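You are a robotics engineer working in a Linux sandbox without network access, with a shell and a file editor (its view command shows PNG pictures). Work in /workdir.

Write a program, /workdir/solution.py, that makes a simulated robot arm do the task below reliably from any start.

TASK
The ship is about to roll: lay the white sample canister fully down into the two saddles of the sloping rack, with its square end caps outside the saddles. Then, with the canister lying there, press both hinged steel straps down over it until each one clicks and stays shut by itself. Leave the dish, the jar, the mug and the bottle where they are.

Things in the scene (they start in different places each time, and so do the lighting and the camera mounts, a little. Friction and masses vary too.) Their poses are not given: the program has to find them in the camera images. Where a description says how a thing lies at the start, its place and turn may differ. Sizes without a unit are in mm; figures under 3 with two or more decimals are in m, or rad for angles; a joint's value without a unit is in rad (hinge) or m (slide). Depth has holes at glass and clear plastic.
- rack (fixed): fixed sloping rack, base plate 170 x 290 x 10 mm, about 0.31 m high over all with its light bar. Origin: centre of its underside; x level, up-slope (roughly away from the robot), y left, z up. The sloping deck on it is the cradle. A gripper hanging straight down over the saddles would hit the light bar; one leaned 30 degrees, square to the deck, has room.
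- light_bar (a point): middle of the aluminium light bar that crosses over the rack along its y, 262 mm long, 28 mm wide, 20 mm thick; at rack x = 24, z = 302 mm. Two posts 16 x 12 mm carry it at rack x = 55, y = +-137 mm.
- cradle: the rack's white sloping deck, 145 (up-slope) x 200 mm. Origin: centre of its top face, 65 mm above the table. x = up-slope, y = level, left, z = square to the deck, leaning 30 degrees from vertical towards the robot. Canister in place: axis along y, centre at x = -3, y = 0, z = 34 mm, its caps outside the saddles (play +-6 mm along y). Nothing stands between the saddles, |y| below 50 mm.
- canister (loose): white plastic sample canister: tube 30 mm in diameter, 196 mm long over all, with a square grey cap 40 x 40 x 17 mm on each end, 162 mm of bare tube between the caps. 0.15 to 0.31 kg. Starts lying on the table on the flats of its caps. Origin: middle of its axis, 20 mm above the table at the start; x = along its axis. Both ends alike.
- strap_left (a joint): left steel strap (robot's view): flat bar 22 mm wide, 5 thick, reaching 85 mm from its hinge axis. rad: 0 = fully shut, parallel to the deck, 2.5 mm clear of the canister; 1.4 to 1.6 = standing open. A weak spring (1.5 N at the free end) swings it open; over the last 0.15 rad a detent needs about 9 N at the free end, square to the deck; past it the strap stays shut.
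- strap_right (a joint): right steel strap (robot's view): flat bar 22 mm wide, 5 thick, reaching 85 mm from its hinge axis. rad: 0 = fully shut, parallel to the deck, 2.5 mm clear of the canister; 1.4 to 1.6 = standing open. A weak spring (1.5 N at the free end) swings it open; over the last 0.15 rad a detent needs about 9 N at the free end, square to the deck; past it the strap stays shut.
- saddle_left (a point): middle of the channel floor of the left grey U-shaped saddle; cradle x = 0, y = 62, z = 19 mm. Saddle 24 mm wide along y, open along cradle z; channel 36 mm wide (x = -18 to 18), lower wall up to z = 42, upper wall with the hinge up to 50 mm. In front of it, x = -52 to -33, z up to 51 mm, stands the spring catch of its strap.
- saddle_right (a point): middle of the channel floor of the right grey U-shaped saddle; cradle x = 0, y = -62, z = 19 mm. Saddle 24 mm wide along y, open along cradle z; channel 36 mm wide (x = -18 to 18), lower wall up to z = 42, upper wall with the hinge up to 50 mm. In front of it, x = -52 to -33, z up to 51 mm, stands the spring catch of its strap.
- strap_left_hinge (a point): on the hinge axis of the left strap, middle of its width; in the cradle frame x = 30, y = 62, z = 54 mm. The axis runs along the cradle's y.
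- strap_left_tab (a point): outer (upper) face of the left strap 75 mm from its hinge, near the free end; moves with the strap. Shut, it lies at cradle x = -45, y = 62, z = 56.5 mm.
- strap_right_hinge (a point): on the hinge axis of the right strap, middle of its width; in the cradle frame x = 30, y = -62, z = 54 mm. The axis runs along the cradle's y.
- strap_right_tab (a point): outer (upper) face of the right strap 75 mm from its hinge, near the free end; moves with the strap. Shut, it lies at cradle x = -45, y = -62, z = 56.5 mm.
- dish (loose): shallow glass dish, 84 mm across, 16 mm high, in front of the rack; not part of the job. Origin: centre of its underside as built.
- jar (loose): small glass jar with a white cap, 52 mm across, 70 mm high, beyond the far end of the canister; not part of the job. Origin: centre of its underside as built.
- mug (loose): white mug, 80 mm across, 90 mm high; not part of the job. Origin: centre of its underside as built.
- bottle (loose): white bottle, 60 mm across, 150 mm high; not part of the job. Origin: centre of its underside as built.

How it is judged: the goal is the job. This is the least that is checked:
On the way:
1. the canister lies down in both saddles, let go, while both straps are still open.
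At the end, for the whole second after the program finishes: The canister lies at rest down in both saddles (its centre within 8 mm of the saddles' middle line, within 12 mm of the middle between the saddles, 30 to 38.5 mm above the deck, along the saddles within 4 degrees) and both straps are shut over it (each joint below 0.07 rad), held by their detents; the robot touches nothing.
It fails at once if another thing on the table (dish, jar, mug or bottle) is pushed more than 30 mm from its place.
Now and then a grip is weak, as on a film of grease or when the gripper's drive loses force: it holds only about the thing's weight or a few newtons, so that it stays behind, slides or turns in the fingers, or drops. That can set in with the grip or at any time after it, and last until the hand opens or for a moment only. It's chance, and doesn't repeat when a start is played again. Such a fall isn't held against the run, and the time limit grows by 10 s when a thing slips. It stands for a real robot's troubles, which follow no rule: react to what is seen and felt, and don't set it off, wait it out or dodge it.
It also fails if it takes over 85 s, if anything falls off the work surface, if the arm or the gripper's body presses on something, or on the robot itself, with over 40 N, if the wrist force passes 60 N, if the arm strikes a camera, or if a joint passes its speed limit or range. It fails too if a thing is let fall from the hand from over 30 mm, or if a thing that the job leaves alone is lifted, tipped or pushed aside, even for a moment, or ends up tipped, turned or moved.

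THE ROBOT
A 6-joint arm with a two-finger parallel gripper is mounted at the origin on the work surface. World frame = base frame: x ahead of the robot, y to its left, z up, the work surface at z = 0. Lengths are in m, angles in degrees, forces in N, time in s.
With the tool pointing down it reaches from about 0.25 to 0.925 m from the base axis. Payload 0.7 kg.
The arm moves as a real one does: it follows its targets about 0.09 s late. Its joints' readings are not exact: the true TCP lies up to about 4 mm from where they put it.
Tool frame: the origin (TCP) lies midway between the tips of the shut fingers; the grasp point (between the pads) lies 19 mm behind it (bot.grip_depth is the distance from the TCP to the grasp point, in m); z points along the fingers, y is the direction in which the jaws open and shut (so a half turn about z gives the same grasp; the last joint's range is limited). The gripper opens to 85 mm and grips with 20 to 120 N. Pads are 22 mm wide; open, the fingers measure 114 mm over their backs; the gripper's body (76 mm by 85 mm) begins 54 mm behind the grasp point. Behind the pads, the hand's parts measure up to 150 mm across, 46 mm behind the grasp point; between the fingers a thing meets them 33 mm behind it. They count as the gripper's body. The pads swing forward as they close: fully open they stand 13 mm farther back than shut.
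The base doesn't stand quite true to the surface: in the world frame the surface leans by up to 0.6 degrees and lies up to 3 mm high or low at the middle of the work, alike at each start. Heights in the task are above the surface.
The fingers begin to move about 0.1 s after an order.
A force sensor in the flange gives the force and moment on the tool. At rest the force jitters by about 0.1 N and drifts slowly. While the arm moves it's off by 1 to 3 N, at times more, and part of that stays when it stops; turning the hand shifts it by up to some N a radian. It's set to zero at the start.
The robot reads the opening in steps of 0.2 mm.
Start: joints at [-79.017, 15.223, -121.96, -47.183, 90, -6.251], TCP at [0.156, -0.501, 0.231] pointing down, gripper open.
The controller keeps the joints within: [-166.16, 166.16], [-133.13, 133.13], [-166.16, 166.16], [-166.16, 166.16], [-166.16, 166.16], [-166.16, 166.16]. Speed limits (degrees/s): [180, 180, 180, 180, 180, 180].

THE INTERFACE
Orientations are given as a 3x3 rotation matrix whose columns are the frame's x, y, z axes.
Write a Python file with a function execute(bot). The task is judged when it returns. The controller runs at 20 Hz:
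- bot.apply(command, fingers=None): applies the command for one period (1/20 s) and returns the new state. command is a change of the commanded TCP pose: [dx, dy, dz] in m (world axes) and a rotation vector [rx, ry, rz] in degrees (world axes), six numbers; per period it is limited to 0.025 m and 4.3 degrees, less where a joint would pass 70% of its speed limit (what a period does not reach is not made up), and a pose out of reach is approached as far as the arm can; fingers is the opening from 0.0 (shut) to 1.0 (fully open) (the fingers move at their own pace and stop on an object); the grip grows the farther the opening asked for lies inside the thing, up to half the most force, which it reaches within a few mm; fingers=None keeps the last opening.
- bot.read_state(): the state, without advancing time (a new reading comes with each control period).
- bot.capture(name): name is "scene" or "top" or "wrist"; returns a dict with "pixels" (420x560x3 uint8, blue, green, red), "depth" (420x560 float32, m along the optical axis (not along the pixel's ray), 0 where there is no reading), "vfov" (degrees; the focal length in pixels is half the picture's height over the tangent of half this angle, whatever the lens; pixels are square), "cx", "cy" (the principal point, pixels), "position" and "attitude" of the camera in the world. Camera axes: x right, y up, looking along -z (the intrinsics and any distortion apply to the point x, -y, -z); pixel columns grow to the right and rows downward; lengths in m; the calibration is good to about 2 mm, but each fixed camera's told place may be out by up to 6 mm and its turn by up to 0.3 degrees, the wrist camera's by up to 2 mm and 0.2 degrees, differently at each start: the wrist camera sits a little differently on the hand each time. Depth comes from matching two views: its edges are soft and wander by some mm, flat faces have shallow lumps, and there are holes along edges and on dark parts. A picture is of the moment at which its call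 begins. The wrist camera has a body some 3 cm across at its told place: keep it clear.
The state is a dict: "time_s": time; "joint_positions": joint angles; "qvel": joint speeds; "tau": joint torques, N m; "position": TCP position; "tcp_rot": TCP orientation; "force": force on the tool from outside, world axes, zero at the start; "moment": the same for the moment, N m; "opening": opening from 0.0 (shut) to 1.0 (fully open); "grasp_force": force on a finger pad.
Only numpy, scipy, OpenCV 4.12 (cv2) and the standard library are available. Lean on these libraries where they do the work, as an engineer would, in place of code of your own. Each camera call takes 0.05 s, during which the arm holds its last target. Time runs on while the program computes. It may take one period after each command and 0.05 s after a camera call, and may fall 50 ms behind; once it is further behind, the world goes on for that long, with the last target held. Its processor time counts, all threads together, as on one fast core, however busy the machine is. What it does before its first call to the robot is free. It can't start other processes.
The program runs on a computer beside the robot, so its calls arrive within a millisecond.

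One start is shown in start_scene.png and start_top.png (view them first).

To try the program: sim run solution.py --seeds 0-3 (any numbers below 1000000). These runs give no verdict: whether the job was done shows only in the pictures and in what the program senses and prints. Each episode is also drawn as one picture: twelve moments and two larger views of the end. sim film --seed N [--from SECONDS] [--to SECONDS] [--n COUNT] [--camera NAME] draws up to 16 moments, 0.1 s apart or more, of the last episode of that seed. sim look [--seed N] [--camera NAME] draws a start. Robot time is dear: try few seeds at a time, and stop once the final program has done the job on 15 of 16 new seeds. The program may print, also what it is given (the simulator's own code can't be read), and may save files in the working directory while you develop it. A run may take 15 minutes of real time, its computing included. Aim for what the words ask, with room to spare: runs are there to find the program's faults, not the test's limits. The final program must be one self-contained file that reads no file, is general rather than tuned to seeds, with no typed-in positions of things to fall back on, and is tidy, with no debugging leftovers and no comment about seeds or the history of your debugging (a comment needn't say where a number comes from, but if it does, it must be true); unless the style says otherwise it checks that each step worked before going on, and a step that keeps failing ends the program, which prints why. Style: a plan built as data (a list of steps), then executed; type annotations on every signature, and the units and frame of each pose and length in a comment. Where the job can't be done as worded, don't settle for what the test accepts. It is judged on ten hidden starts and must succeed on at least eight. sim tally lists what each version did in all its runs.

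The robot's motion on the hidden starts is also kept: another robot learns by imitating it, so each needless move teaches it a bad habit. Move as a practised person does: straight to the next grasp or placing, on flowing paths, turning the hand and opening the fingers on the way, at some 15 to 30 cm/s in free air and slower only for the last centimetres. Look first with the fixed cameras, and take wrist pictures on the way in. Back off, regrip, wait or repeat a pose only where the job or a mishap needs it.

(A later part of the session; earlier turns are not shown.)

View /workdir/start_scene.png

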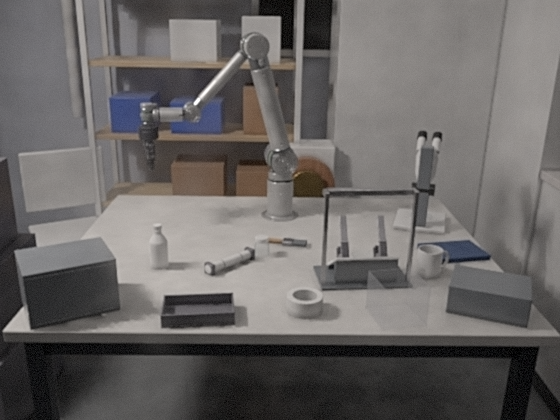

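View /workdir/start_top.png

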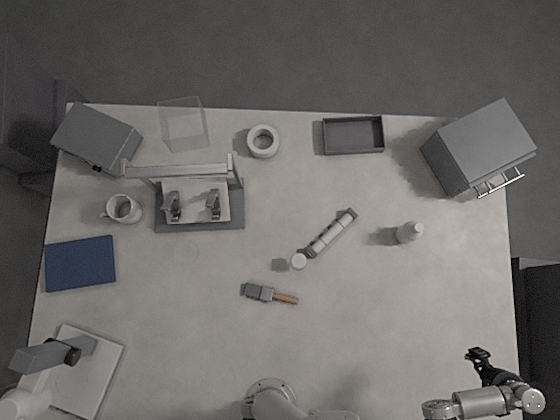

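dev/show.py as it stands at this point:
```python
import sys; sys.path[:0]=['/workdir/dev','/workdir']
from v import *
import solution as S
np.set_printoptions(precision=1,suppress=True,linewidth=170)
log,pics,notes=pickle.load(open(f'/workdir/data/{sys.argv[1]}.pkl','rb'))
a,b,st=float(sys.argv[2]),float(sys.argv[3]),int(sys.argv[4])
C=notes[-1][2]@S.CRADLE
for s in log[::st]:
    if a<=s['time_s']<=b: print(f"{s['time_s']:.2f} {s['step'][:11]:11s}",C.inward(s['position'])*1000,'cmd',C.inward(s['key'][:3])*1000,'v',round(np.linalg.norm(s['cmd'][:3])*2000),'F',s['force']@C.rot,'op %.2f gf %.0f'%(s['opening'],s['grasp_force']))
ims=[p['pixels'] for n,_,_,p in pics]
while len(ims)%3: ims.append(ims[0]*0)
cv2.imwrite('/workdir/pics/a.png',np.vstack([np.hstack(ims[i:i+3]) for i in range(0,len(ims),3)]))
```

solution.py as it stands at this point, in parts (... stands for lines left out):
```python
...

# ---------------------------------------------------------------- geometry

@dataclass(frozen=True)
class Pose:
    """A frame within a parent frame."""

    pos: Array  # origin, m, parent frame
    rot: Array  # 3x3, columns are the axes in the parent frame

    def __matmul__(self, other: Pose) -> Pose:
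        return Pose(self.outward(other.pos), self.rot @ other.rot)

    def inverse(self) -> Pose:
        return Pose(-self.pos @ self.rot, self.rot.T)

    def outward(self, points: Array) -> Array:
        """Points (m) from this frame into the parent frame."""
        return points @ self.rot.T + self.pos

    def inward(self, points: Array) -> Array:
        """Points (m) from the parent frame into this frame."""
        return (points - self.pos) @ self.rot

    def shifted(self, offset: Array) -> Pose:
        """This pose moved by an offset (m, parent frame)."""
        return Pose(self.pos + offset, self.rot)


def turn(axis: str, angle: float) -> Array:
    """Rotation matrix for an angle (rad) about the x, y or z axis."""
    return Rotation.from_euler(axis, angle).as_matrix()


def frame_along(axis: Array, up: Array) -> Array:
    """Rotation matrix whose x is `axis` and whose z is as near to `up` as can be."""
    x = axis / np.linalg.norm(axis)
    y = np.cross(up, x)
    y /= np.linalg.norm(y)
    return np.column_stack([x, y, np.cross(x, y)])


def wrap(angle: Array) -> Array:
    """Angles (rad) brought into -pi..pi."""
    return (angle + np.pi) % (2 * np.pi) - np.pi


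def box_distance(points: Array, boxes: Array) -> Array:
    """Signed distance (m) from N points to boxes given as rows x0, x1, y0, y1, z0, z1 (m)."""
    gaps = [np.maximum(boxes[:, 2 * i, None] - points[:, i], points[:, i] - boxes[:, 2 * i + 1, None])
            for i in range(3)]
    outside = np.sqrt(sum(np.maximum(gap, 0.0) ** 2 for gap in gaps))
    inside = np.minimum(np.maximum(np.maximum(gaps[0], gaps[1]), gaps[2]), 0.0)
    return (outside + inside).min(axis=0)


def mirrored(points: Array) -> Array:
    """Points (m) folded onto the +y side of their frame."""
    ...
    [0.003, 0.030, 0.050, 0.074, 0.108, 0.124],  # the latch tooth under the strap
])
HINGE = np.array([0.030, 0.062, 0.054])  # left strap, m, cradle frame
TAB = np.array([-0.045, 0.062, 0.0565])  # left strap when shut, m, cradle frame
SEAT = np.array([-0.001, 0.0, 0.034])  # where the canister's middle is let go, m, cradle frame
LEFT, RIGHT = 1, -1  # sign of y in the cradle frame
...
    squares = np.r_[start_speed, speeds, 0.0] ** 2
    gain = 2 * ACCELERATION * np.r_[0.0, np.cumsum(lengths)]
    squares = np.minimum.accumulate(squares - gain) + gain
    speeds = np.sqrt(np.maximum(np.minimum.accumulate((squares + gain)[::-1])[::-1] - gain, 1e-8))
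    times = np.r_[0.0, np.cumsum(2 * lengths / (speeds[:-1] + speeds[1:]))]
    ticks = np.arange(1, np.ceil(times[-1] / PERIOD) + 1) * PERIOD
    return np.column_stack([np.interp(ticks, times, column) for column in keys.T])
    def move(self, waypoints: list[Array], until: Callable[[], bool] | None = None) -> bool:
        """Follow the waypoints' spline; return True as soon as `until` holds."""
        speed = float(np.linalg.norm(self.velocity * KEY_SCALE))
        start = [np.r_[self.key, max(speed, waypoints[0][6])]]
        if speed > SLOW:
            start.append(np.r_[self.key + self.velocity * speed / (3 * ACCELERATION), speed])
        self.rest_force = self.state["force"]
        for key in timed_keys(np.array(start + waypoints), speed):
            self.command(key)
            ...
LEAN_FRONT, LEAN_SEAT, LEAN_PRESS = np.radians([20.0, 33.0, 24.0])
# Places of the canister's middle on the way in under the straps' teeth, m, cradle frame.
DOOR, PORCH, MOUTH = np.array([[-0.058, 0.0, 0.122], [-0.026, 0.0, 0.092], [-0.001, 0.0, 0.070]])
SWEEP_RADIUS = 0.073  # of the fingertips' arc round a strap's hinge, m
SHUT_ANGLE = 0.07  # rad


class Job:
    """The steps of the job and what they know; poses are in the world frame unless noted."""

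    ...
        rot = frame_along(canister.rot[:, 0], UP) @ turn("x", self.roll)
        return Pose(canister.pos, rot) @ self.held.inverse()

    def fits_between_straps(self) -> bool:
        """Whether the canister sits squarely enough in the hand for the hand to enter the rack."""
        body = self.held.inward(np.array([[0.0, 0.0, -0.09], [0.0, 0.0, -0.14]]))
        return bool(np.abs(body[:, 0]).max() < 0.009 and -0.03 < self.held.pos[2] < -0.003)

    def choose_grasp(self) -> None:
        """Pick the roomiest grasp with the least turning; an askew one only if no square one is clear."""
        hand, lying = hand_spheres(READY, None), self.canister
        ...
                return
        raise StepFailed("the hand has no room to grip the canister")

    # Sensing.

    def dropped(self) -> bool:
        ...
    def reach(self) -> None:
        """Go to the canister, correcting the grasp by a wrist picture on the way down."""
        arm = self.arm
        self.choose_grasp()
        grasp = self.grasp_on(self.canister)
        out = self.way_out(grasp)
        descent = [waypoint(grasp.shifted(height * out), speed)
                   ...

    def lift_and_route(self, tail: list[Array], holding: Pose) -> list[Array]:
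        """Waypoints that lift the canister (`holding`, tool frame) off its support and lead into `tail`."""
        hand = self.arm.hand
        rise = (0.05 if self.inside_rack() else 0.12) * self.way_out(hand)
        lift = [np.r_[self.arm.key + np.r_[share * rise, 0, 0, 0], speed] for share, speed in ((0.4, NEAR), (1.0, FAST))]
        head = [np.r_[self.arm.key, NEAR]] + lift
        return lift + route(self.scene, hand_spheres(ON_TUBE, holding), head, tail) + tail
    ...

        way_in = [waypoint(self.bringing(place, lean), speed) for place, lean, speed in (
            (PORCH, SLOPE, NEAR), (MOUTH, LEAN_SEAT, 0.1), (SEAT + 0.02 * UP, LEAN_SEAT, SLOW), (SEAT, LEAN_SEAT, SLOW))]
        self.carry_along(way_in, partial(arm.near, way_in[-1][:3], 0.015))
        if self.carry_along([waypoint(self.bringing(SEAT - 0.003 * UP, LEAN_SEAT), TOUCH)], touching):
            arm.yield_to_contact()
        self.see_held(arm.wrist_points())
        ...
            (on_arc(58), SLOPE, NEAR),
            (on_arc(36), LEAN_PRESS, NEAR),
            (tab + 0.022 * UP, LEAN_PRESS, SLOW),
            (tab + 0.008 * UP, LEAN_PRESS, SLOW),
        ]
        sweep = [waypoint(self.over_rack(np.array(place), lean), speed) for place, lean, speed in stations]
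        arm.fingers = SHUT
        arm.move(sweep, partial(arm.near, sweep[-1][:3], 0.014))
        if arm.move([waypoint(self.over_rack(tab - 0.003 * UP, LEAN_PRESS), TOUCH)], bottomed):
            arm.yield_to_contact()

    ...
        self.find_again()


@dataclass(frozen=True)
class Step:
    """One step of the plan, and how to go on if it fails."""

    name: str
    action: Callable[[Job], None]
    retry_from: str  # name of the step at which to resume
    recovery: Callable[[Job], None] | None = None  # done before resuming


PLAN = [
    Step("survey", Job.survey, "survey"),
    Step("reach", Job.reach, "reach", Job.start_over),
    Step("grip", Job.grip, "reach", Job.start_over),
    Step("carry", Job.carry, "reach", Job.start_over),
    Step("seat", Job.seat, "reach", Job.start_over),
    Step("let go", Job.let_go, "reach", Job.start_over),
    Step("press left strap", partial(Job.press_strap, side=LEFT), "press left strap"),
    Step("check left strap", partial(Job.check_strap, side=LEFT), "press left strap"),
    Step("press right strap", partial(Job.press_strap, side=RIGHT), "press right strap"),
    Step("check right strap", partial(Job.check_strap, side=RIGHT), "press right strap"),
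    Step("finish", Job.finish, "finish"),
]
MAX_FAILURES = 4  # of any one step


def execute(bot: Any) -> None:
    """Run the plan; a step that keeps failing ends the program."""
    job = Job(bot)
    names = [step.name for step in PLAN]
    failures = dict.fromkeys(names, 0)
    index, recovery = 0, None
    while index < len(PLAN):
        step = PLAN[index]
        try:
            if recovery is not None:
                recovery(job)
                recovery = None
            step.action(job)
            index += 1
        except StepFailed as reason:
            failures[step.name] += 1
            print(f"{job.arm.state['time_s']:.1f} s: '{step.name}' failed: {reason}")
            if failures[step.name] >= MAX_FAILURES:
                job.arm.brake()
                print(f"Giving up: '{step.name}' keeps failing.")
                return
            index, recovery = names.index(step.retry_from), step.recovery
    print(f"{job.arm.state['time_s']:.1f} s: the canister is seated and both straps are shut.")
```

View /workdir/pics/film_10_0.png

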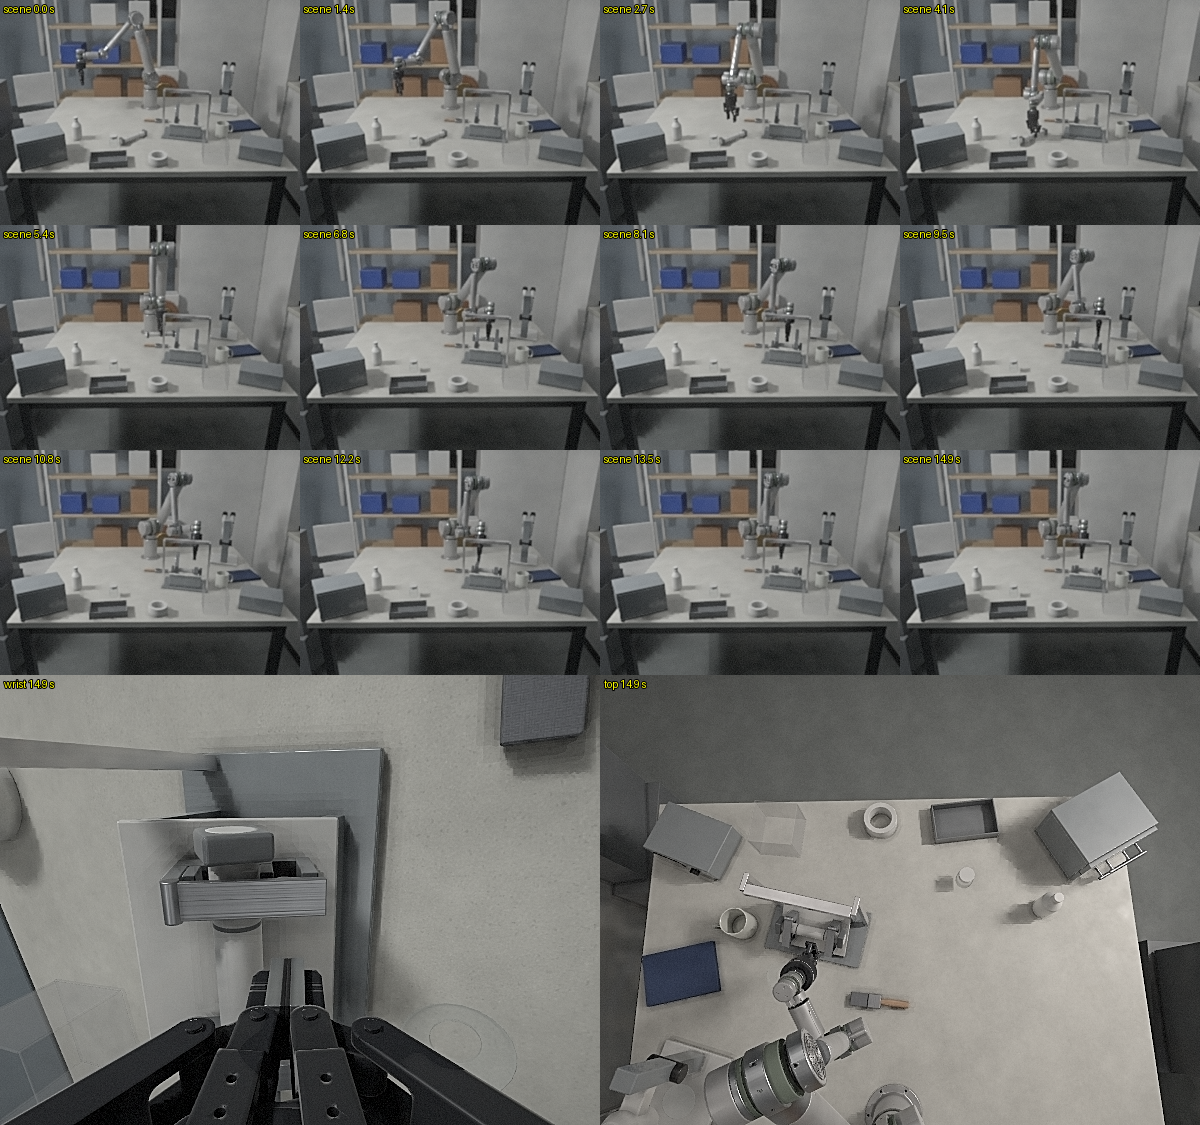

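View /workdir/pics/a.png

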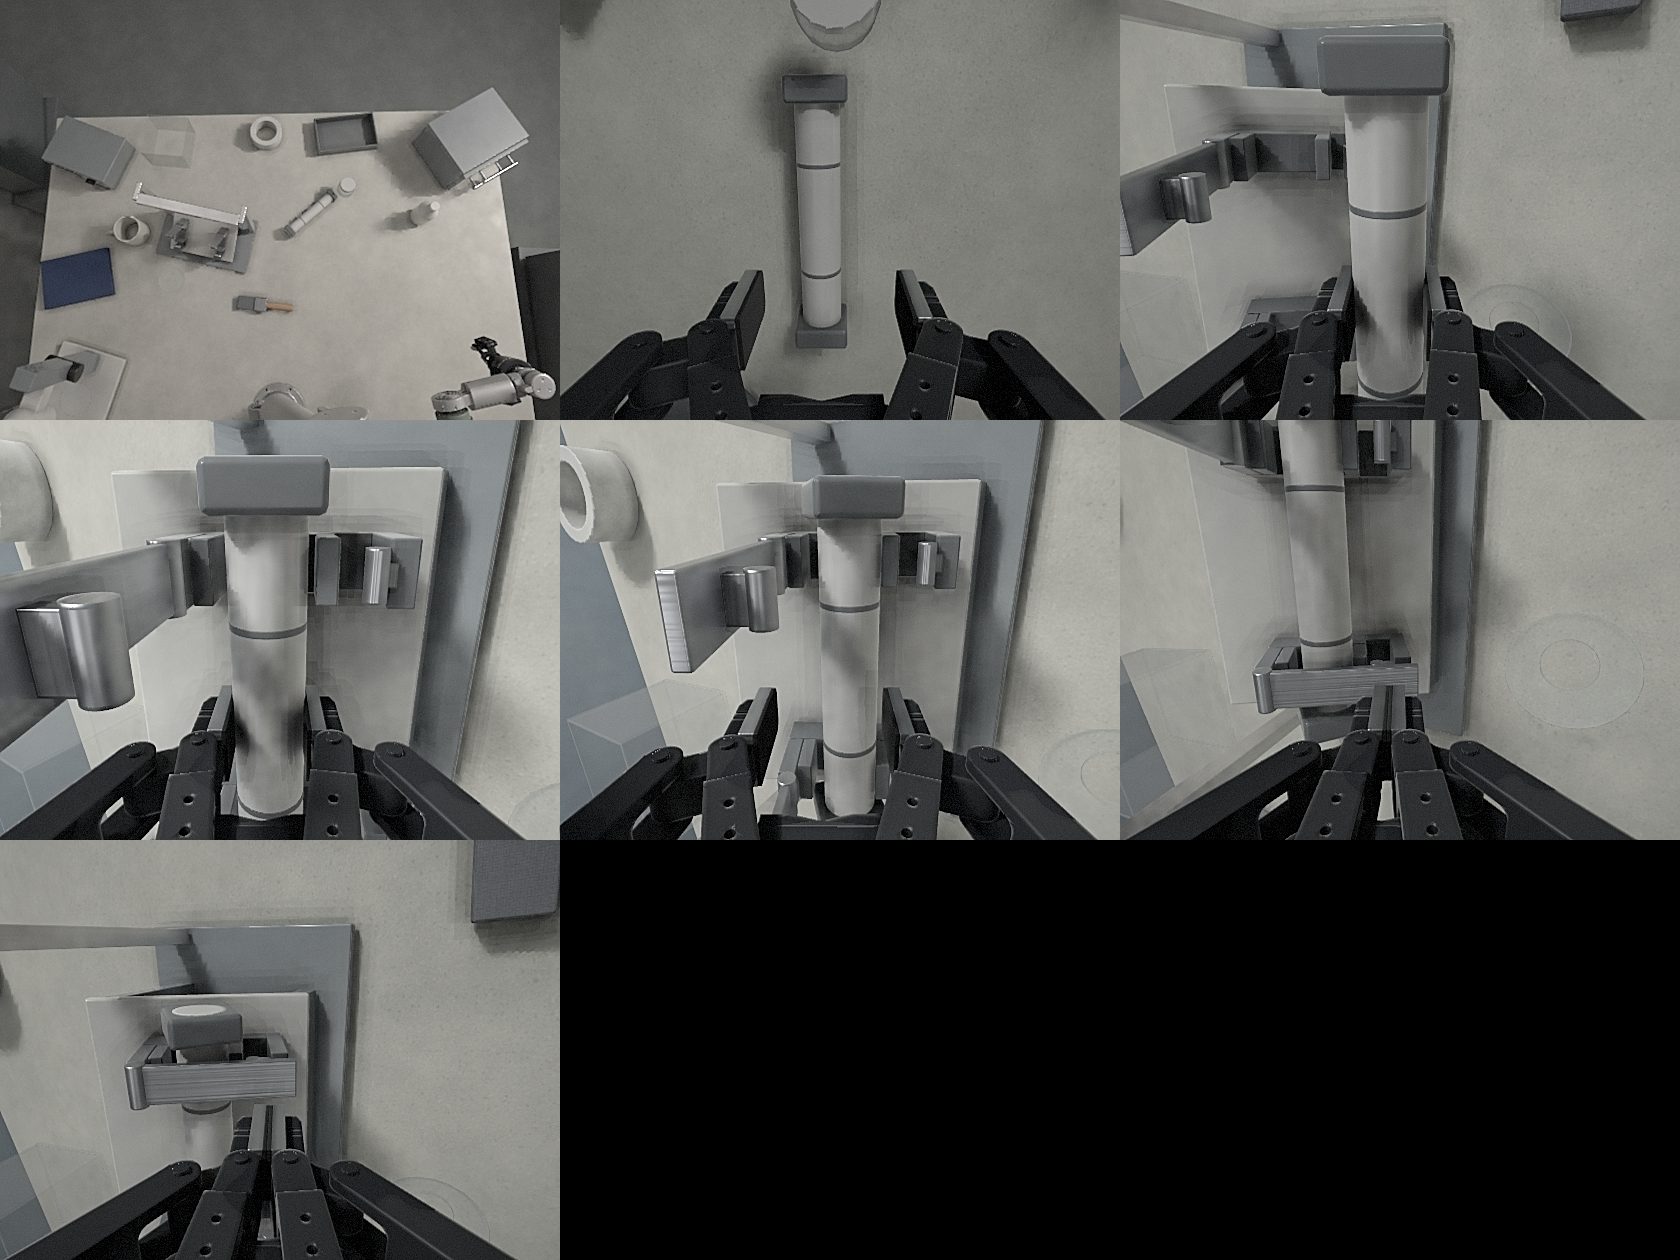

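```bash
cd /workdir; python3 - <<'E'
s=open('solution.py').read()
def rep(a,b):
    global s
    assert s.count(a)==1,(s.count(a),a); s=s.replace(a,b)
def between(a,b,new):
    global s
    i=s.index(a); j=s.index(b,i); s=s[:i]+new+s[j:]
rep("""    speeds = np.sqrt(np.maximum(np.minimum.accumulate((squares + gain)[::-1])[::-1] - gain, 1e-8))
""","""    squares = np.minimum.accumulate((squares + gain)[::-1])[::-1] - gain
    speeds = np.sqrt(np.maximum(squares, np.maximum(start_speed ** 2 - 2 * gain, 1e-8)))
""")
rep("""        start = [np.r_[self.key, max(speed, waypoints[0][6])]]
        if speed > SLOW:
            start.append(np.r_[self.key + self.velocity * speed / (3 * ACCELERATION), speed])
""","""        start = [np.r_[self.key, waypoints[0][6]]]
        if speed > 1.5 * SLOW:
            start.append(np.r_[self.key + self.velocity * speed / (2 * ACCELERATION), waypoints[0][6]])
""")
between("class Job:","    def fits_between_straps",'''@dataclass(frozen=True)
class Grasp:
    """A way to grip the tube from above."""

    flip: int  # +1 or -1: the tool's x along or against the canister's
    roll: float  # of the hand about the canister's axis, rad
    pitch: float = 0.0  # of the hand towards one end, rad
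    slide: float = 0.0  # of the grip along the canister's axis, m

    def frame(self, canister: Pose) -> Pose:
        """The canister's frame (world) turned so that its z is the way out for the hand."""
        return Pose(canister.pos, frame_along(self.flip * canister.rot[:, 0], UP) @ turn("x", self.roll))

    def hand(self, canister: Pose) -> Pose:
        """The hand (world) that grips a canister (world) in this way."""
        return self.frame(canister) @ Pose(np.array([self.slide, 0.0, 0.0]), turn("y", self.pitch)) @ HELD.inverse()

    def descent(self, canister: Pose, stations: tuple[tuple[float, float], ...]) -> list[Array]:
        """Waypoints down to the grip; each station is a distance from it (m) and a speed (m/s)."""
        key, out = key_of(self.hand(canister)), self.frame(canister).rot[:, 2]
        return [np.r_[key[:3] + distance * out, key[3:], speed] for distance, speed in stations]


ROLLS = np.radians([0, -10, 10, -20, 20, -32, 32])
SQUARE_GRASPS = [Grasp(flip, roll) for flip in (1, -1) for roll in ROLLS]
ASKEW_GRASPS = [Grasp(grasp.flip, grasp.roll, pitch, slide) for grasp in SQUARE_GRASPS
                for pitch in np.radians([0, -12, 12, -24, 24]) for slide in (0.0, -0.025, 0.025, -0.045, 0.045)]


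class Job:
    """The steps of the job and what they know; poses are in the world frame unless noted."""

    def __init__(self, bot: Any) -> None:
        self.arm = Arm(bot)
        self.scene: Scene
        self.canister: Pose  # where it was last seen lying
        self.held = HELD  # the canister in the tool frame
        self.camera_side = LEFT  # where the wrist camera is when the hand is over the rack

    # Poses of the hand.

    def over_rack(self, place: Array, lean: float) -> Pose:
        """Hand with its TCP at `place` (m, cradle frame), leaning by `lean` (rad)."""
        upright = np.array([[0, self.camera_side, 0], [self.camera_side, 0, 0], [0, 0, -1.0]])
        return Pose(self.scene.cradle.outward(place), self.scene.rack.rot @ turn("y", -lean) @ upright)

    def bringing(self, place: Array, lean: float) -> Pose:
        """Hand that holds the canister along the saddles with its middle at `place` (m, cradle frame)."""
        axis = self.held.rot[:, 0]
        held = Pose(self.held.pos, frame_along(axis * np.sign(axis[0]), -UP))
        return self.over_rack(place, lean) @ Pose(np.zeros(3), HELD.rot) @ held.inverse()

''')
between("    def choose_grasp","    # Sensing.",'''    def choose_grasp(self) -> Grasp:
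        """The roomiest grasp with the least turning; an askew one only if no square one is clear."""
        stations = tuple((distance, NEAR) for distance in (0.0, 0.04, 0.08, 0.12))
        rack_yaw = np.arctan2(self.scene.rack.rot[1, 0], self.scene.rack.rot[0, 0])
        for grasps in (SQUARE_GRASPS, ASKEW_GRASPS):
            keys = np.array([grasp.descent(self.canister, stations) for grasp in grasps])[..., :6]
            room = self.scene.clearances(keys.reshape(-1, 6), hand_spheres(READY, None)).reshape(len(grasps), -1)
            yaws = keys[:, 0, 5]
            turning = np.abs(yaws - self.arm.key[5]) + 1.5 * np.abs(np.abs(yaws - rack_yaw) - np.pi / 2)
            oddness = [0.5 * abs(grasp.roll) + 0.5 * abs(grasp.pitch) + 3 * abs(grasp.slide) for grasp in grasps]
            cost = np.where(room.min(axis=1) > 0.002, crowding(room) + 0.1 * turning + oddness, np.inf)
            best = cost.argmin()
            if np.isfinite(cost[best]):
                self.camera_side = LEFT if yaws[best] > rack_yaw else RIGHT
                return grasps[best]
        raise StepFailed("the hand has no room to grip the canister")

''')
between("        self.choose_grasp()\n        grasp =","    def grip(",'''        grasp = self.choose_grasp()
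        descent = grasp.descent(self.canister, ((0.15, FAST), (0.08, NEAR), (0.0, NEAR)))
        arm.fingers = READY
        if arm.near(self.canister.pos, 0.2):
            arm.move(grasp.descent(self.canister, ((0.09, NEAR),)))
        else:
            detour = route(self.scene, hand_spheres(READY, None), [arm.key], descent)
            arm.move(detour + descent, partial(arm.near, descent[-1][:3], 0.115))
        self.canister = self.see_canister(arm.wrist_points(), self.canister)
        self.held = grasp.hand(self.canister).inverse() @ self.canister
        arm.move(grasp.descent(self.canister, ((0.05, NEAR), (0.025, NEAR), (0.0, SLOW))))

''')
rep("""        hand = self.arm.hand
        rise = (0.05 if self.inside_rack() else 0.12) * self.way_out(hand)
""","""        out = frame_along(self.canister.rot[:, 0], -self.arm.hand.rot[:, 2])[:, 2]
        rise = (0.05 if self.inside_rack() else 0.12) * out
""")
rep("SEAT - 0.003 * UP, LEAN_SEAT), TOUCH","SEAT - 0.002 * UP, LEAN_SEAT), TOUCH")
rep("partial(arm.near, way_in[-1][:3], 0.015)","partial(arm.near, way_in[-1][:3], 0.014)")
rep("SWEEP_RADIUS = 0.073","SWEEP_RADIUS = 0.070")
rep("TAB = np.array([-0.045, 0.062, 0.0565])  # left strap when shut, m, cradle frame","TAB = np.array([-0.042, 0.062, 0.0565])  # where the shut left strap is pressed, m, cradle frame")
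rep("(tab + 0.008 * UP, LEAN_PRESS, SLOW)","(tab, LEAN_PRESS, SLOW)")
rep("partial(arm.near, sweep[-1][:3], 0.014)","partial(arm.near, sweep[-1][:3], 0.018)")
rep("tab - 0.003 * UP, LEAN_PRESS), TOUCH","tab - 0.002 * UP, LEAN_PRESS), TOUCH")
open('solution.py','w').write(s)
E
sim run dev/trace.py --seeds 1-4
```

```text
seed 1: ran (15.74 s, 0.29 s of it while the program computed)
  peaks (forces smoothed over 0.04 s; joint_speed as a share of its limit): {'wrist_N': 19.81, 'joint_speed': 0.41}
  printed:
    14.4 s: the canister is seated and both straps are shut.
    /workdir/data/t731d.pkl straps [-0.011, -0.01]
    survey 0.0 rack [ 566.9 -247.7   -5. ] can [600.8  67.8  16.1]
    carry 6.7917 rack [ 572.5 -249.5    2.6] can [604.1  60.8  20.9]
    carry 6.7917 held [  0.7  -1.  -13. ] [ 0.  -0.1] at [-66.7  21.7 114.2]
    seat 8.1917 held [ -0.1  -1.  -13.1] [ 0.1 -0.3] at [-0.2  0.1 34.1]
    let go 8.8917 at [-3.5 -0.1 34.1]
seed 2: ran (15.21 s, 0.26 s of it while the program computed)
  peaks (forces smoothed over 0.04 s; joint_speed as a share of its limit): {'wrist_N': 20.4, 'joint_speed': 0.34}
  printed:
    13.9 s: the canister is seated and both straps are shut.
    /workdir/data/t3544.pkl straps [-0.01, -0.003]
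    survey 0.0 rack [645.7 130.9   4.1] can [ 596.9 -300.8   25. ]
    carry 6.4083 rack [637.3 134.4  -0.5] can [ 589.9 -297.5   19.7]
    carry 6.4083 held [  1.    0.4 -13.9] [-0.2 -0.1] at [-48.6 -21.5 116.2]
    seat 7.6583 held [ -0.8   0.6 -14. ] [ 0.1 -0.3] at [-0.2  1.6 34.4]
    let go 8.3583 at [-3.4  1.7 34.2]
seed 3: ran (24.27 s, 1.07 s of it while the program computed)
  peaks (forces smoothed over 0.04 s; joint_speed as a share of its limit): {'wrist_N': 13.56, 'joint_speed': 0.35}
  printed:
    0.0 s: 'reach' failed: there is no clear path
    6.0 s: 'carry' failed: only an askew grasp was clear, so the canister must be moved first
    23.0 s: the canister is seated and both straps are shut.
    /workdir/data/t5edb.pkl straps [-0.014, -0.005]
    survey 0.0 rack [ 546.8 -142.4    3.5] can [676.9  22.5  22.5]
    carry 6.0 rack [ 546.8 -142.4    3.5] can [672.5  30.8  20.3]
    carry 6.0 held [41.1  0.   4.3] [ -0.  -23.3] at [  94.4  165.8 -106.3]
    carry 15.3167 rack [ 547.1 -134.1    2.8] can [542.  176.2  21.7]
    carry 15.3167 held [  0.8   0.3 -13.6] [-0.  -0.1] at [-59.3  10.8 118.3]
    seat 16.7167 held [  0.1   0.2 -13.7] [-0.1 -0.2] at [-0.2  0.3 33.9]
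    let go 17.4167 at [-3.3  0.2 33.9]
seed 4: ran (14.92 s, 0.27 s of it while the program computed)
  peaks (forces smoothed over 0.04 s; joint_speed as a share of its limit): {'wrist_N': 23.01, 'joint_speed': 0.34}
  printed:
    13.6 s: the canister is seated and both straps are shut.
    /workdir/data/t1da3.pkl straps [-0.022, -0.006]
    survey 0.0 rack [607.5  74.6  -2.2] can [ 588.5 -313.1   19.2]
    carry 6.0167 rack [610.   79.   -0.6] can [ 594.  -307.5   19. ]
    carry 6.0167 held [ -0.5   0.3 -13.7] [ 0.2 -0.2] at [-59.5 -20.4 115.7]
    seat 7.3667 held [ -0.6   0.2 -13.8] [ 0.1 -0.3] at [-0.  -0.1 33.8]
    let go 8.0667 at [-2.6 -0.3 33.7]
seed 1 drawn, picture: /workdir/pics/film_14_1.png
seed 2 drawn, picture: /workdir/pics/film_14_2.png
seed 3 drawn, picture: /workdir/pics/film_14_3.png
seed 4 drawn, picture: /workdir/pics/film_14_4.png
4 run
```

View /workdir/pics/film_14_3.png

```bash
cd /workdir; python3 dev/show.py t5edb 0 13.5 3; python3 dev/show.py t1da3 6.9 7.6 1;  python3 dev/show.py t1da3 9.6 10.4 1
```

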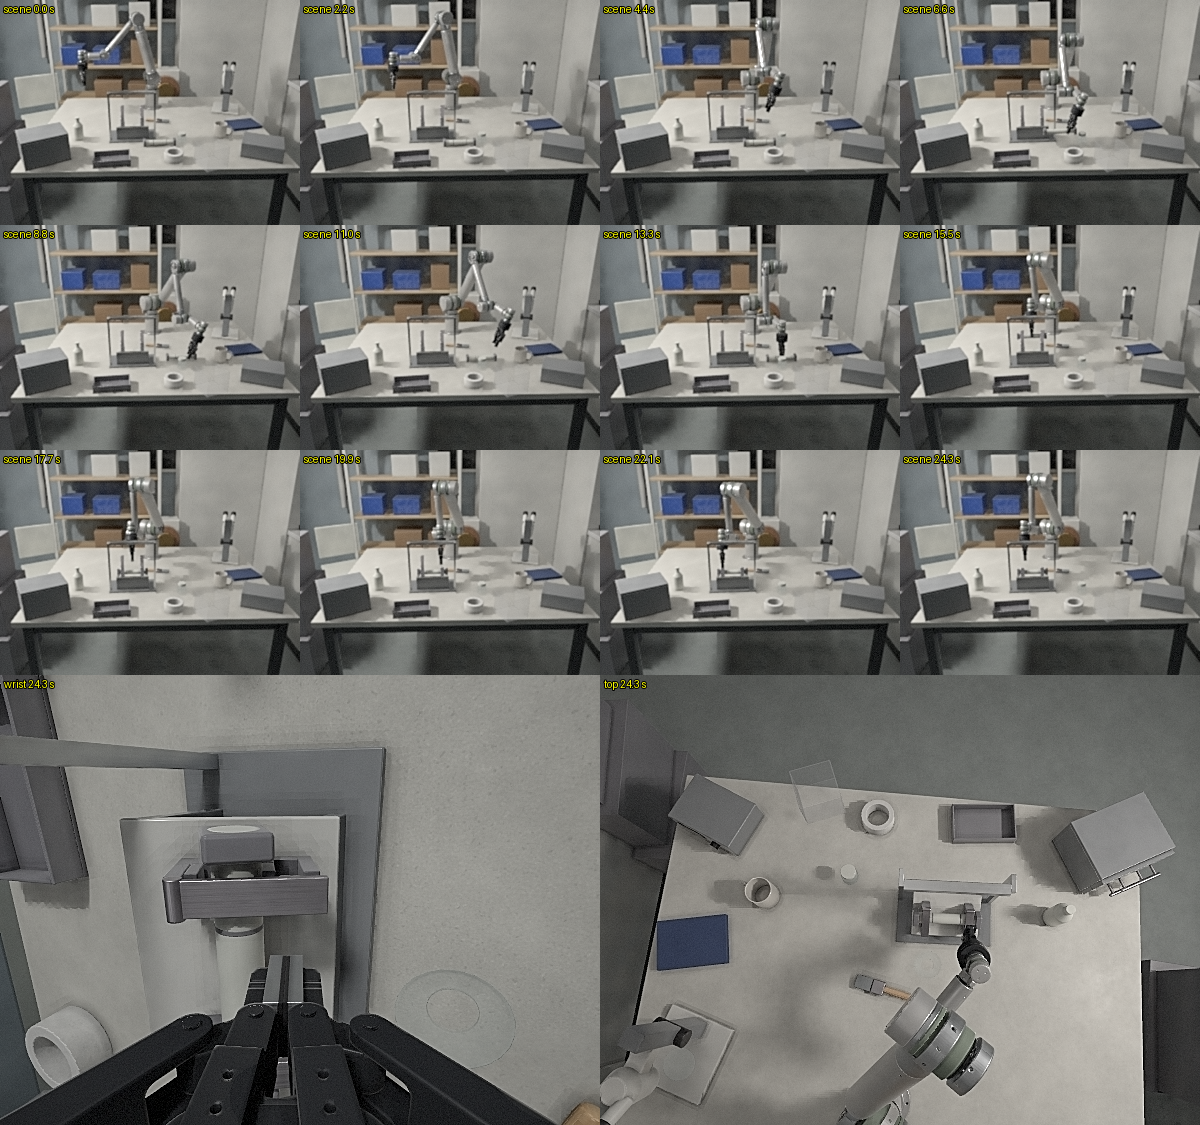

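```text
0.70 recover     [-276.5 -345.9  344.8] cmd [-276.5 -345.9  344.8] v 0 F [ 0.1 -0.2  0.3] op 1.00 gf 0
0.85 recover     [-276.5 -345.9  344.8] cmd [-276.5 -345.9  344.8] v 0 F [-0.2 -0.2  0.1] op 0.86 gf 0
1.00 recover     [-276.5 -345.9  344.8] cmd [-276.5 -345.9  344.8] v 0 F [-0.2 -0.2 -0. ] op 0.68 gf 0
1.15 recover     [-276.5 -345.9  344.8] cmd [-276.5 -345.9  344.8] v 0 F [-0.4  0.1  0. ] op 0.68 gf 0
1.70 reach       [-276.2 -346.   344.9] cmd [-274.9 -343.7  343.6] v 6 F [-0.5 -0.5  0.3] op 0.68 gf 0
1.85 reach       [-270.3 -339.7  341.9] cmd [-267.8 -334.   338.4] v 18 F [-1.1 -3.   0.3] op 0.68 gf 0
2.00 reach       [-255.2 -317.6  330.3] cmd [-250.6 -309.4  325.9] v 28 F [-1.  -0.9  1.3] op 0.68 gf 0
2.15 reach       [-233.6 -285.1  314.9] cmd [-229.  -275.8  310.2] v 29 F [-1.  -0.4  1.1] op 0.68 gf 0
2.30 reach       [-212.4 -250.3  299.7] cmd [-208.3 -240.9  295.3] v 29 F [ 0.9 -1.5 -1.6] op 0.68 gf 0
2.45 reach       [-192.4 -214.8  285.4] cmd [-188.7 -205.2  281.2] v 29 F [-1.  -1.5  0.4] op 0.68 gf 0
2.60 reach       [-173.5 -178.4  271.8] cmd [-170.  -168.7  267.8] v 29 F [-0.9 -0.5 -2.2] op 0.68 gf 0
2.75 reach       [-155.3 -141.3  258.7] cmd [-152.1 -131.5  254.9] v 29 F [ 0.4 -1.1 -1. ] op 0.68 gf 0
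2.90 reach       [-137.8 -103.8  246.2] cmd [-134.8  -93.9  242.5] v 29 F [-2.6 -0.6 -1.8] op 0.68 gf 0
3.05 reach       [-120.8  -65.8  234. ] cmd [-118.   -55.9  230.4] v 29 F [-1.5 -2.1 -0.3] op 0.68 gf 0
3.20 reach       [-103.   -27.9  223.2] cmd [-101.4  -17.8  218.5] v 29 F [-0.4 -1.3 -0.7] op 0.68 gf 0
3.35 reach       [-88.6  11.6 212.2] cmd [-84.8  20.3 206.5] v 29 F [-1.7 -1.7 -1.6] op 0.68 gf 0
3.50 reach       [-71.8  49.3 200.1] cmd [-67.8  58.2 194.2] v 29 F [-1.5 -1.9 -0.3] op 0.68 gf 0
3.65 reach       [-54.1  86.5 187.3] cmd [-50.   95.3 181. ] v 29 F [ 0.6 -2.  -0.1] op 0.68 gf 0
3.80 reach       [-34.9 122.3 173.2] cmd [-30.3 130.9 166.4] v 29 F [-0.1  1.2 -1.6] op 0.68 gf 0
3.95 reach       [-12.7 155.3 156.8] cmd [ -7.5 163.  148.9] v 29 F [-0.3  0.1 -0.2] op 0.68 gf 0
4.10 reach       [ 13.4 183.  136.8] cmd [ 19.3 189.1 127.8] v 29 F [-0.  -0.7 -0.3] op 0.68 gf 0
4.25 reach       [ 43.  202.3 112.8] cmd [ 49.3 205.9 102.6] v 28 F [-0.3 -1.2 -0.8] op 0.68 gf 0
4.40 reach       [ 74.1 210.6  85.2] cmd [ 80.1 211.4  74.3] v 28 F [ 0.6 -0.4 -0.2] op 0.68 gf 0
4.55 reach       [102.9 210.8  55.6] cmd [107.7 207.2  44.1] v 27 F [ 0.   1.8 -0.1] op 0.68 gf 0
4.70 reach       [125.4 205.1  24.3] cmd [127.9 198.7  12.1] v 24 F [1.4 0.1 0.8] op 0.68 gf 0
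4.85 reach       [133.7 198.3  -9.2] cmd [133.3 192.7 -21.3] v 21 F [-1.5  0.6 -2.8] op 0.68 gf 0
5.05 reach       [127.4 194.5 -41.8] cmd [126.7 190.4 -49.1] v 16 F [-0.1 -1.2 -0.9] op 0.68 gf 0
5.20 reach       [121.7 193.9 -62.2] cmd [116.5 193.  -70.2] v 16 F [-1.4 -1.2 -0.8] op 0.68 gf 0
5.35 reach       [112.  194.9 -81.1] cmd [103.  197.1 -89. ] v 15 F [ 0.8 -0.6 -0.7] op 0.68 gf 0
5.50 reach       [  99.8  195.1 -100. ] cmd [  92.7  197.6 -106.6] v 11 F [-1.  -1.1 -1.3] op 0.68 gf 0
5.65 reach       [  88.8  195.8 -114.6] cmd [  86.4  197.6 -117.6] v 2 F [ 0.4 -0.2 -1. ] op 0.68 gf 0
5.80 grip        [  86.1  196.7 -118. ] cmd [  86.   197.6 -118.4] v 0 F [ 0.4 -1.1 -0.9] op 0.61 gf 0
5.95 grip        [  86.2  197.2 -118. ] cmd [  86.   197.6 -118.4] v 0 F [ 3.6 -0.1 -2.1] op 0.35 gf 3
6.10 recover     [  86.6  197.3 -117.9] cmd [  86.7  197.6 -117. ] v 5 F [ 0.7 -1.1  2.4] op 0.33 gf 60
6.25 recover     [  87.8  197.4 -111.5] cmd [  93.8  197.7 -104.4] v 16 F [-3.1 -0.2 -4.6] op 0.33 gf 59
6.40 recover     [102.2 197.6 -89. ] cmd [106.1 198.1 -82.4] v 18 F [-2.   0.3 -5.5] op 0.33 gf 59
6.55 recover     [115.4 199.4 -64.4] cmd [119.4 200.4 -57.5] v 21 F [-3.1 -0.5 -4.3] op 0.33 gf 59
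6.70 recover     [126.  206.5 -36.5] cmd [132.3 210.9 -28.2] v 23 F [-2.  -0.3 -4.4] op 0.33 gf 59
6.85 recover     [131.7 230.4 -10.7] cmd [134.8 240.4  -5.4] v 28 F [-2.  -2.  -3.9] op 0.33 gf 59
7.00 recover     [126.7 269.5   4.6] cmd [125.1 279.7   7.3] v 28 F [-0.9 -1.  -3.8] op 0.33 gf 59
7.15 recover     [109.5 304.7  14.2] cmd [102.2 310.9  15.9] v 27 F [ 0.1  0.3 -6.6] op 0.33 gf 59
7.30 recover     [ 77.1 325.9  20.7] cmd [ 70.5 329.5  21.9] v 22 F [-2.4 -0.5 -4.1] op 0.33 gf 59
7.45 recover     [ 50.5 338.8  21.5] cmd [ 43.1 340.6  17.3] v 17 F [-1.9  0.2 -1.9] op 0.33 gf 59
7.60 recover     [ 30.7 345.5  11.7] cmd [ 23.6 345.9   4.7] v 14 F [-2.1 -0.8 -2.4] op 0.33 gf 59
7.75 recover     [ 15.9 348.1  -2.3] cmd [ 10.4 348.2  -8.8] v 11 F [-2.5 -0.2 -3.3] op 0.33 gf 59
7.90 recover     [  5.3 349.1 -16.1] cmd [  1.1 349.1 -21.2] v 9 F [-1.9 -1.4 -1.2] op 0.33 gf 59
8.05 recover     [ -3.5 349.2 -28.7] cmd [ -5.9 349.4 -32.1] v 7 F [-1.4 -1.4 -3.2] op 0.33 gf 59
8.20 recover     [ -9.1 349.  -37.1] cmd [ -9.7 349.5 -38.4] v 0 F [-2.8 -1.3 -3.7] op 0.33 gf 59
8.35 recover     [ -9.9 349.2 -39.2] cmd [-10.8 349.5 -40.3] v 2 F [-1.1 -0.9 -3. ] op 0.33 gf 59
8.50 recover     [-11.7 349.2 -42.2] cmd [-12.6 349.5 -43.6] v 3 F [-2.1 -0.7 -3.2] op 0.33 gf 59
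8.65 recover     [-13.9 349.1 -45.7] cmd [-14.5 349.5 -46.9] v 3 F [-1.1 -0.2 -3.1] op 0.33 gf 59
8.80 recover     [-16. 349. -49.] cmd [-16.3 349.5 -50.1] v 3 F [-2.  -0.3 -2.8] op 0.33 gf 59
8.95 recover     [-18.1 349.  -52.3] cmd [-18.1 349.5 -53.4] v 3 F [-1.3 -0.5 -3.2] op 0.33 gf 59
9.10 recover     [-20.2 348.8 -55.5] cmd [-20.  349.4 -56.7] v 2 F [-1.  -0.2 -3.1] op 0.33 gf 59
9.25 recover     [-19.4 349.  -56.6] cmd [-20.1 348.9 -56.3] v 0 F [ 3.2 -1.7 12.4] op 0.33 gf 61
9.40 recover     [-19.8 349.  -56.7] cmd [-20.1 348.9 -56.3] v 0 F [-0.9 -1.  -0.4] op 0.49 gf 0
9.55 recover     [-20.5 348.8 -56.8] cmd [-20.1 348.9 -56.3] v 2 F [-0.3 -0.8 -0.1] op 0.68 gf 0
9.70 recover     [-21.3 349.4 -53.2] cmd [-16.1 352.6 -49.1] v 14 F [-1.  -1.8 -1.3] op 0.68 gf 0
9.85 recover     [-11.8 357.9 -36.2] cmd [ -6.  362.  -30.7] v 16 F [-0.2 -2.  -1. ] op 0.68 gf 0
10.00 recover     [ -0.3 368.1 -16.5] cmd [  4.6 371.8 -11.5] v 16 F [-1.1 -1.  -2.5] op 0.68 gf 0
10.15 recover     [ 10.3 378.    2.7] cmd [ 15.1 381.7   7.7] v 15 F [-1.1 -1.1 -1.4] op 0.68 gf 0
10.30 recover     [ 20.1 386.7  19.2] cmd [ 23.  389.   21.8] v 4 F [-0.8 -1.3  0.5] op 0.68 gf 0
10.45 recover     [ 23.3 389.2  23.8] cmd [ 23.9 389.9  23.6] v 0 F [-1.4 -0.4 -1.1] op 0.68 gf 0
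10.60 recover     [ 23.4 389.3  23.8] cmd [ 23.9 389.9  23.6] v 0 F [-1.2 -0.3 -1.1] op 0.68 gf 0
10.75 recover     [ 23.8 389.4  23.9] cmd [ 23.9 389.9  23.6] v 0 F [-1.  -0.8 -1.8] op 0.68 gf 0
11.17 reach       [ 24.  389.6  23.9] cmd [ 23.9 389.9  23.6] v 1 F [-0.9 -0.7 -1.3] op 0.68 gf 0
11.32 reach       [ 25.5 390.3  24.2] cmd [ 24.  383.7  23.3] v 10 F [-1.7  0.6 -1.1] op 0.68 gf 0
11.47 reach       [ 25.4 376.7  23.7] cmd [ 24.  368.1  22.6] v 11 F [-2.  -0.2 -0.9] op 0.68 gf 0
11.62 reach       [ 25.8 359.6  22.9] cmd [ 24.1 351.8  21.8] v 11 F [ 0.1 -0.3 -1.4] op 0.68 gf 0
11.77 reach       [ 26.1 343.   22. ] cmd [ 24.2 335.5  21. ] v 11 F [-1.1 -0.9 -0.5] op 0.68 gf 0
11.92 reach       [ 26.3 326.5  21.1] cmd [ 24.3 319.1  20.2] v 9 F [ 1.2 -0.1 -0.6] op 0.68 gf 0
12.07 reach       [ 26.4 313.1  20.3] cmd [ 24.3 309.1  19.7] v 1 F [-0.7 -1.9 -1.2] op 0.68 gf 0
12.27 reach       [ 26.4 310.2  20.2] cmd [ 22.3 308.6  16.2] v 10 F [ 0.4 -0.2  0.6] op 0.68 gf 0
12.42 reach       [ 19.4 310.6   7.4] cmd [ 12.  309.4  -0.9] v 16 F [ 0.4 -0.3 -1. ] op 0.68 gf 0
12.57 reach       [  6.2 310.8 -13.7] cmd [  0.2 310.  -21.1] v 15 F [ 0.9 -0.9 -1. ] op 0.68 gf 0
12.72 reach       [ -5.  310.9 -32.9] cmd [-10.4 310.2 -39.3] v 12 F [ 0.4  1.2 -0.3] op 0.68 gf 0
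12.87 reach       [-15.  310.7 -48.4] cmd [-18.3 310.3 -53.3] v 7 F [-0.7 -0.5 -0.8] op 0.68 gf 0
13.02 grip        [-21.8 310.4 -56.8] cmd [-20.9 310.3 -57.9] v 0 F [-0.2 -0.3 -0.9] op 0.68 gf 0
13.17 grip        [-21.7 310.4 -57.1] cmd [-20.9 310.3 -57.9] v 0 F [-0.4 -0.4 -0.2] op 0.53 gf 0
13.32 grip        [-20.9 310.3 -57. ] cmd [-20.9 310.3 -57.9] v 0 F [-0.2  0.5  2.2] op 0.33 gf 59
13.47 carry       [-21.4 310.  -56.7] cmd [-18.9 310.3 -54.3] v 10 F [-1.1 -0.2 -3.9] op 0.33 gf 59
6.92 seat        [ 0.  -0.4 36.7] cmd [-0.  -0.5 33.8] v 7 F [-2.6  2.7 -2.5] op 0.33 gf 59
6.97 seat        [ 0.2 -0.7 33. ] cmd [ 0.  -0.5 30.2] v 7 F [-2.2  1.8 -4.2] op 0.33 gf 59
7.02 seat        [ 0.2 -0.9 29.4] cmd [ 0.  -0.5 26.7] v 4 F [-2.4  2.7 -3.2] op 0.33 gf 59
7.07 seat        [ 0.1 -1.  26.3] cmd [ 0.  -0.5 24.8] v 2 F [-3.   1.3 -3.1] op 0.33 gf 59
7.12 seat        [-0.  -1.  24.3] cmd [ 0.  -0.5 23.5] v 2 F [-3.   1.9 -4.2] op 0.33 gf 59
7.17 seat        [ 0.  -1.  23.1] cmd [ 0.  -0.5 22.3] v 2 F [-2.8  2.  -3.5] op 0.33 gf 59
7.22 seat        [ 0.2 -1.  22. ] cmd [ 0.  -0.5 21. ] v 2 F [-2.7  1.7 -3.3] op 0.33 gf 59
7.27 seat        [ 0.4 -0.9 21. ] cmd [ 0.  -0.5 19.8] v 2 F [-2.6  2.3 -2.6] op 0.33 gf 59
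7.32 seat        [ 0.6 -0.9 20.1] cmd [ 0.  -0.5 18.6] v 0 F [-6.4  0.8 10.4] op 0.33 gf 61
7.37 seat        [ 1.  -0.8 20.1] cmd [ 0.  -0.5 18.3] v 4 F [-5.2  1.8  7.7] op 0.33 gf 61
7.47 let go      [ 1.  -0.7 20.1] cmd [ 0.6 -0.9 20.1] v 0 F [-5.   1.6  6.2] op 0.33 gf 60
7.52 let go      [ 1.  -0.7 20.1] cmd [ 0.6 -0.9 20.1] v 0 F [-5.4  1.2  6.6] op 0.33 gf 60
7.57 let go      [ 1.1 -0.8 20. ] cmd [ 0.6 -0.9 20.1] v 0 F [-1.1  2.4 -0.3] op 0.40 gf 0
9.62 press left  [-40.2  63.3  77.9] cmd [-39.6  62.   74.8] v 8 F [0.4 1.9 0.2] op -0.00 gf 1
9.67 press left  [-42.8  62.5  73.6] cmd [-40.6  62.   70.9] v 8 F [0.8 3.1 0.8] op -0.00 gf 1
9.72 press left  [-44.3  62.   69.9] cmd [-41.3  62.   67.2] v 4 F [-0.1  3.1 11.1] op -0.00 gf 5
9.77 press left  [-44.8  61.9  67. ] cmd [-41.4  62.   65.1] v 2 F [-1.1  3.7  6.3] op 0.00 gf 3
9.82 press left  [-45.   61.9  64.8] cmd [-41.5  62.   63.9] v 2 F [-0.8  3.3  3.5] op -0.00 gf 2
9.87 press left  [-45.2  61.9  63.2] cmd [-41.5  62.   62.6] v 2 F [-2.8  3.5  2.7] op -0.00 gf 1
9.92 press left  [-44.9  61.7  61.9] cmd [-41.6  62.   61.4] v 2 F [-2.3  2.   0.9] op -0.00 gf 0
9.97 press left  [-44.2  61.5  60.7] cmd [-41.7  62.   60.1] v 2 F [-0.9  1.  -0.7] op -0.00 gf 0
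10.02 press left  [-43.5  61.4  59.6] cmd [-41.8  62.   58.9] v 2 F [-2.2  1.5 -0.6] op 0.00 gf 0
10.07 press left  [-42.9  61.4  58.5] cmd [-41.8  62.   57.6] v 2 F [-2.2  1.7 -0.5] op 0.00 gf 0
10.12 press left  [-42.6  61.4  57.3] cmd [-41.9  62.   56.4] v 2 F [-3.2  1.4  4.3] op -0.00 gf 3
10.17 press left  [-42.4  61.5  56.6] cmd [-42.   62.   55.1] v 1 F [-5.8  0.2 13.8] op -0.00 gf 7
10.22 check left  [-42.4  61.6  56.3] cmd [-42.   62.   54.5] v 2 F [-7.8 -0.1 20.4] op -0.00 gf 10
10.27 check left  [-42.4  61.6  56.3] cmd [-42.   62.   55.5] v 6 F [-8.8 -0.4 20.2] op -0.00 gf 10
10.32 check left  [-42.2  61.6  56.6] cmd [-41.9  61.9  58.5] v 10 F [-11.6  -0.5  14.4] op -0.00 gf 8
10.37 check left  [-42.2  61.2  58. ] cmd [-41.6  61.5  63.5] v 14 F [-2.1  2.1 -2.6] op -0.00 gf 0
```

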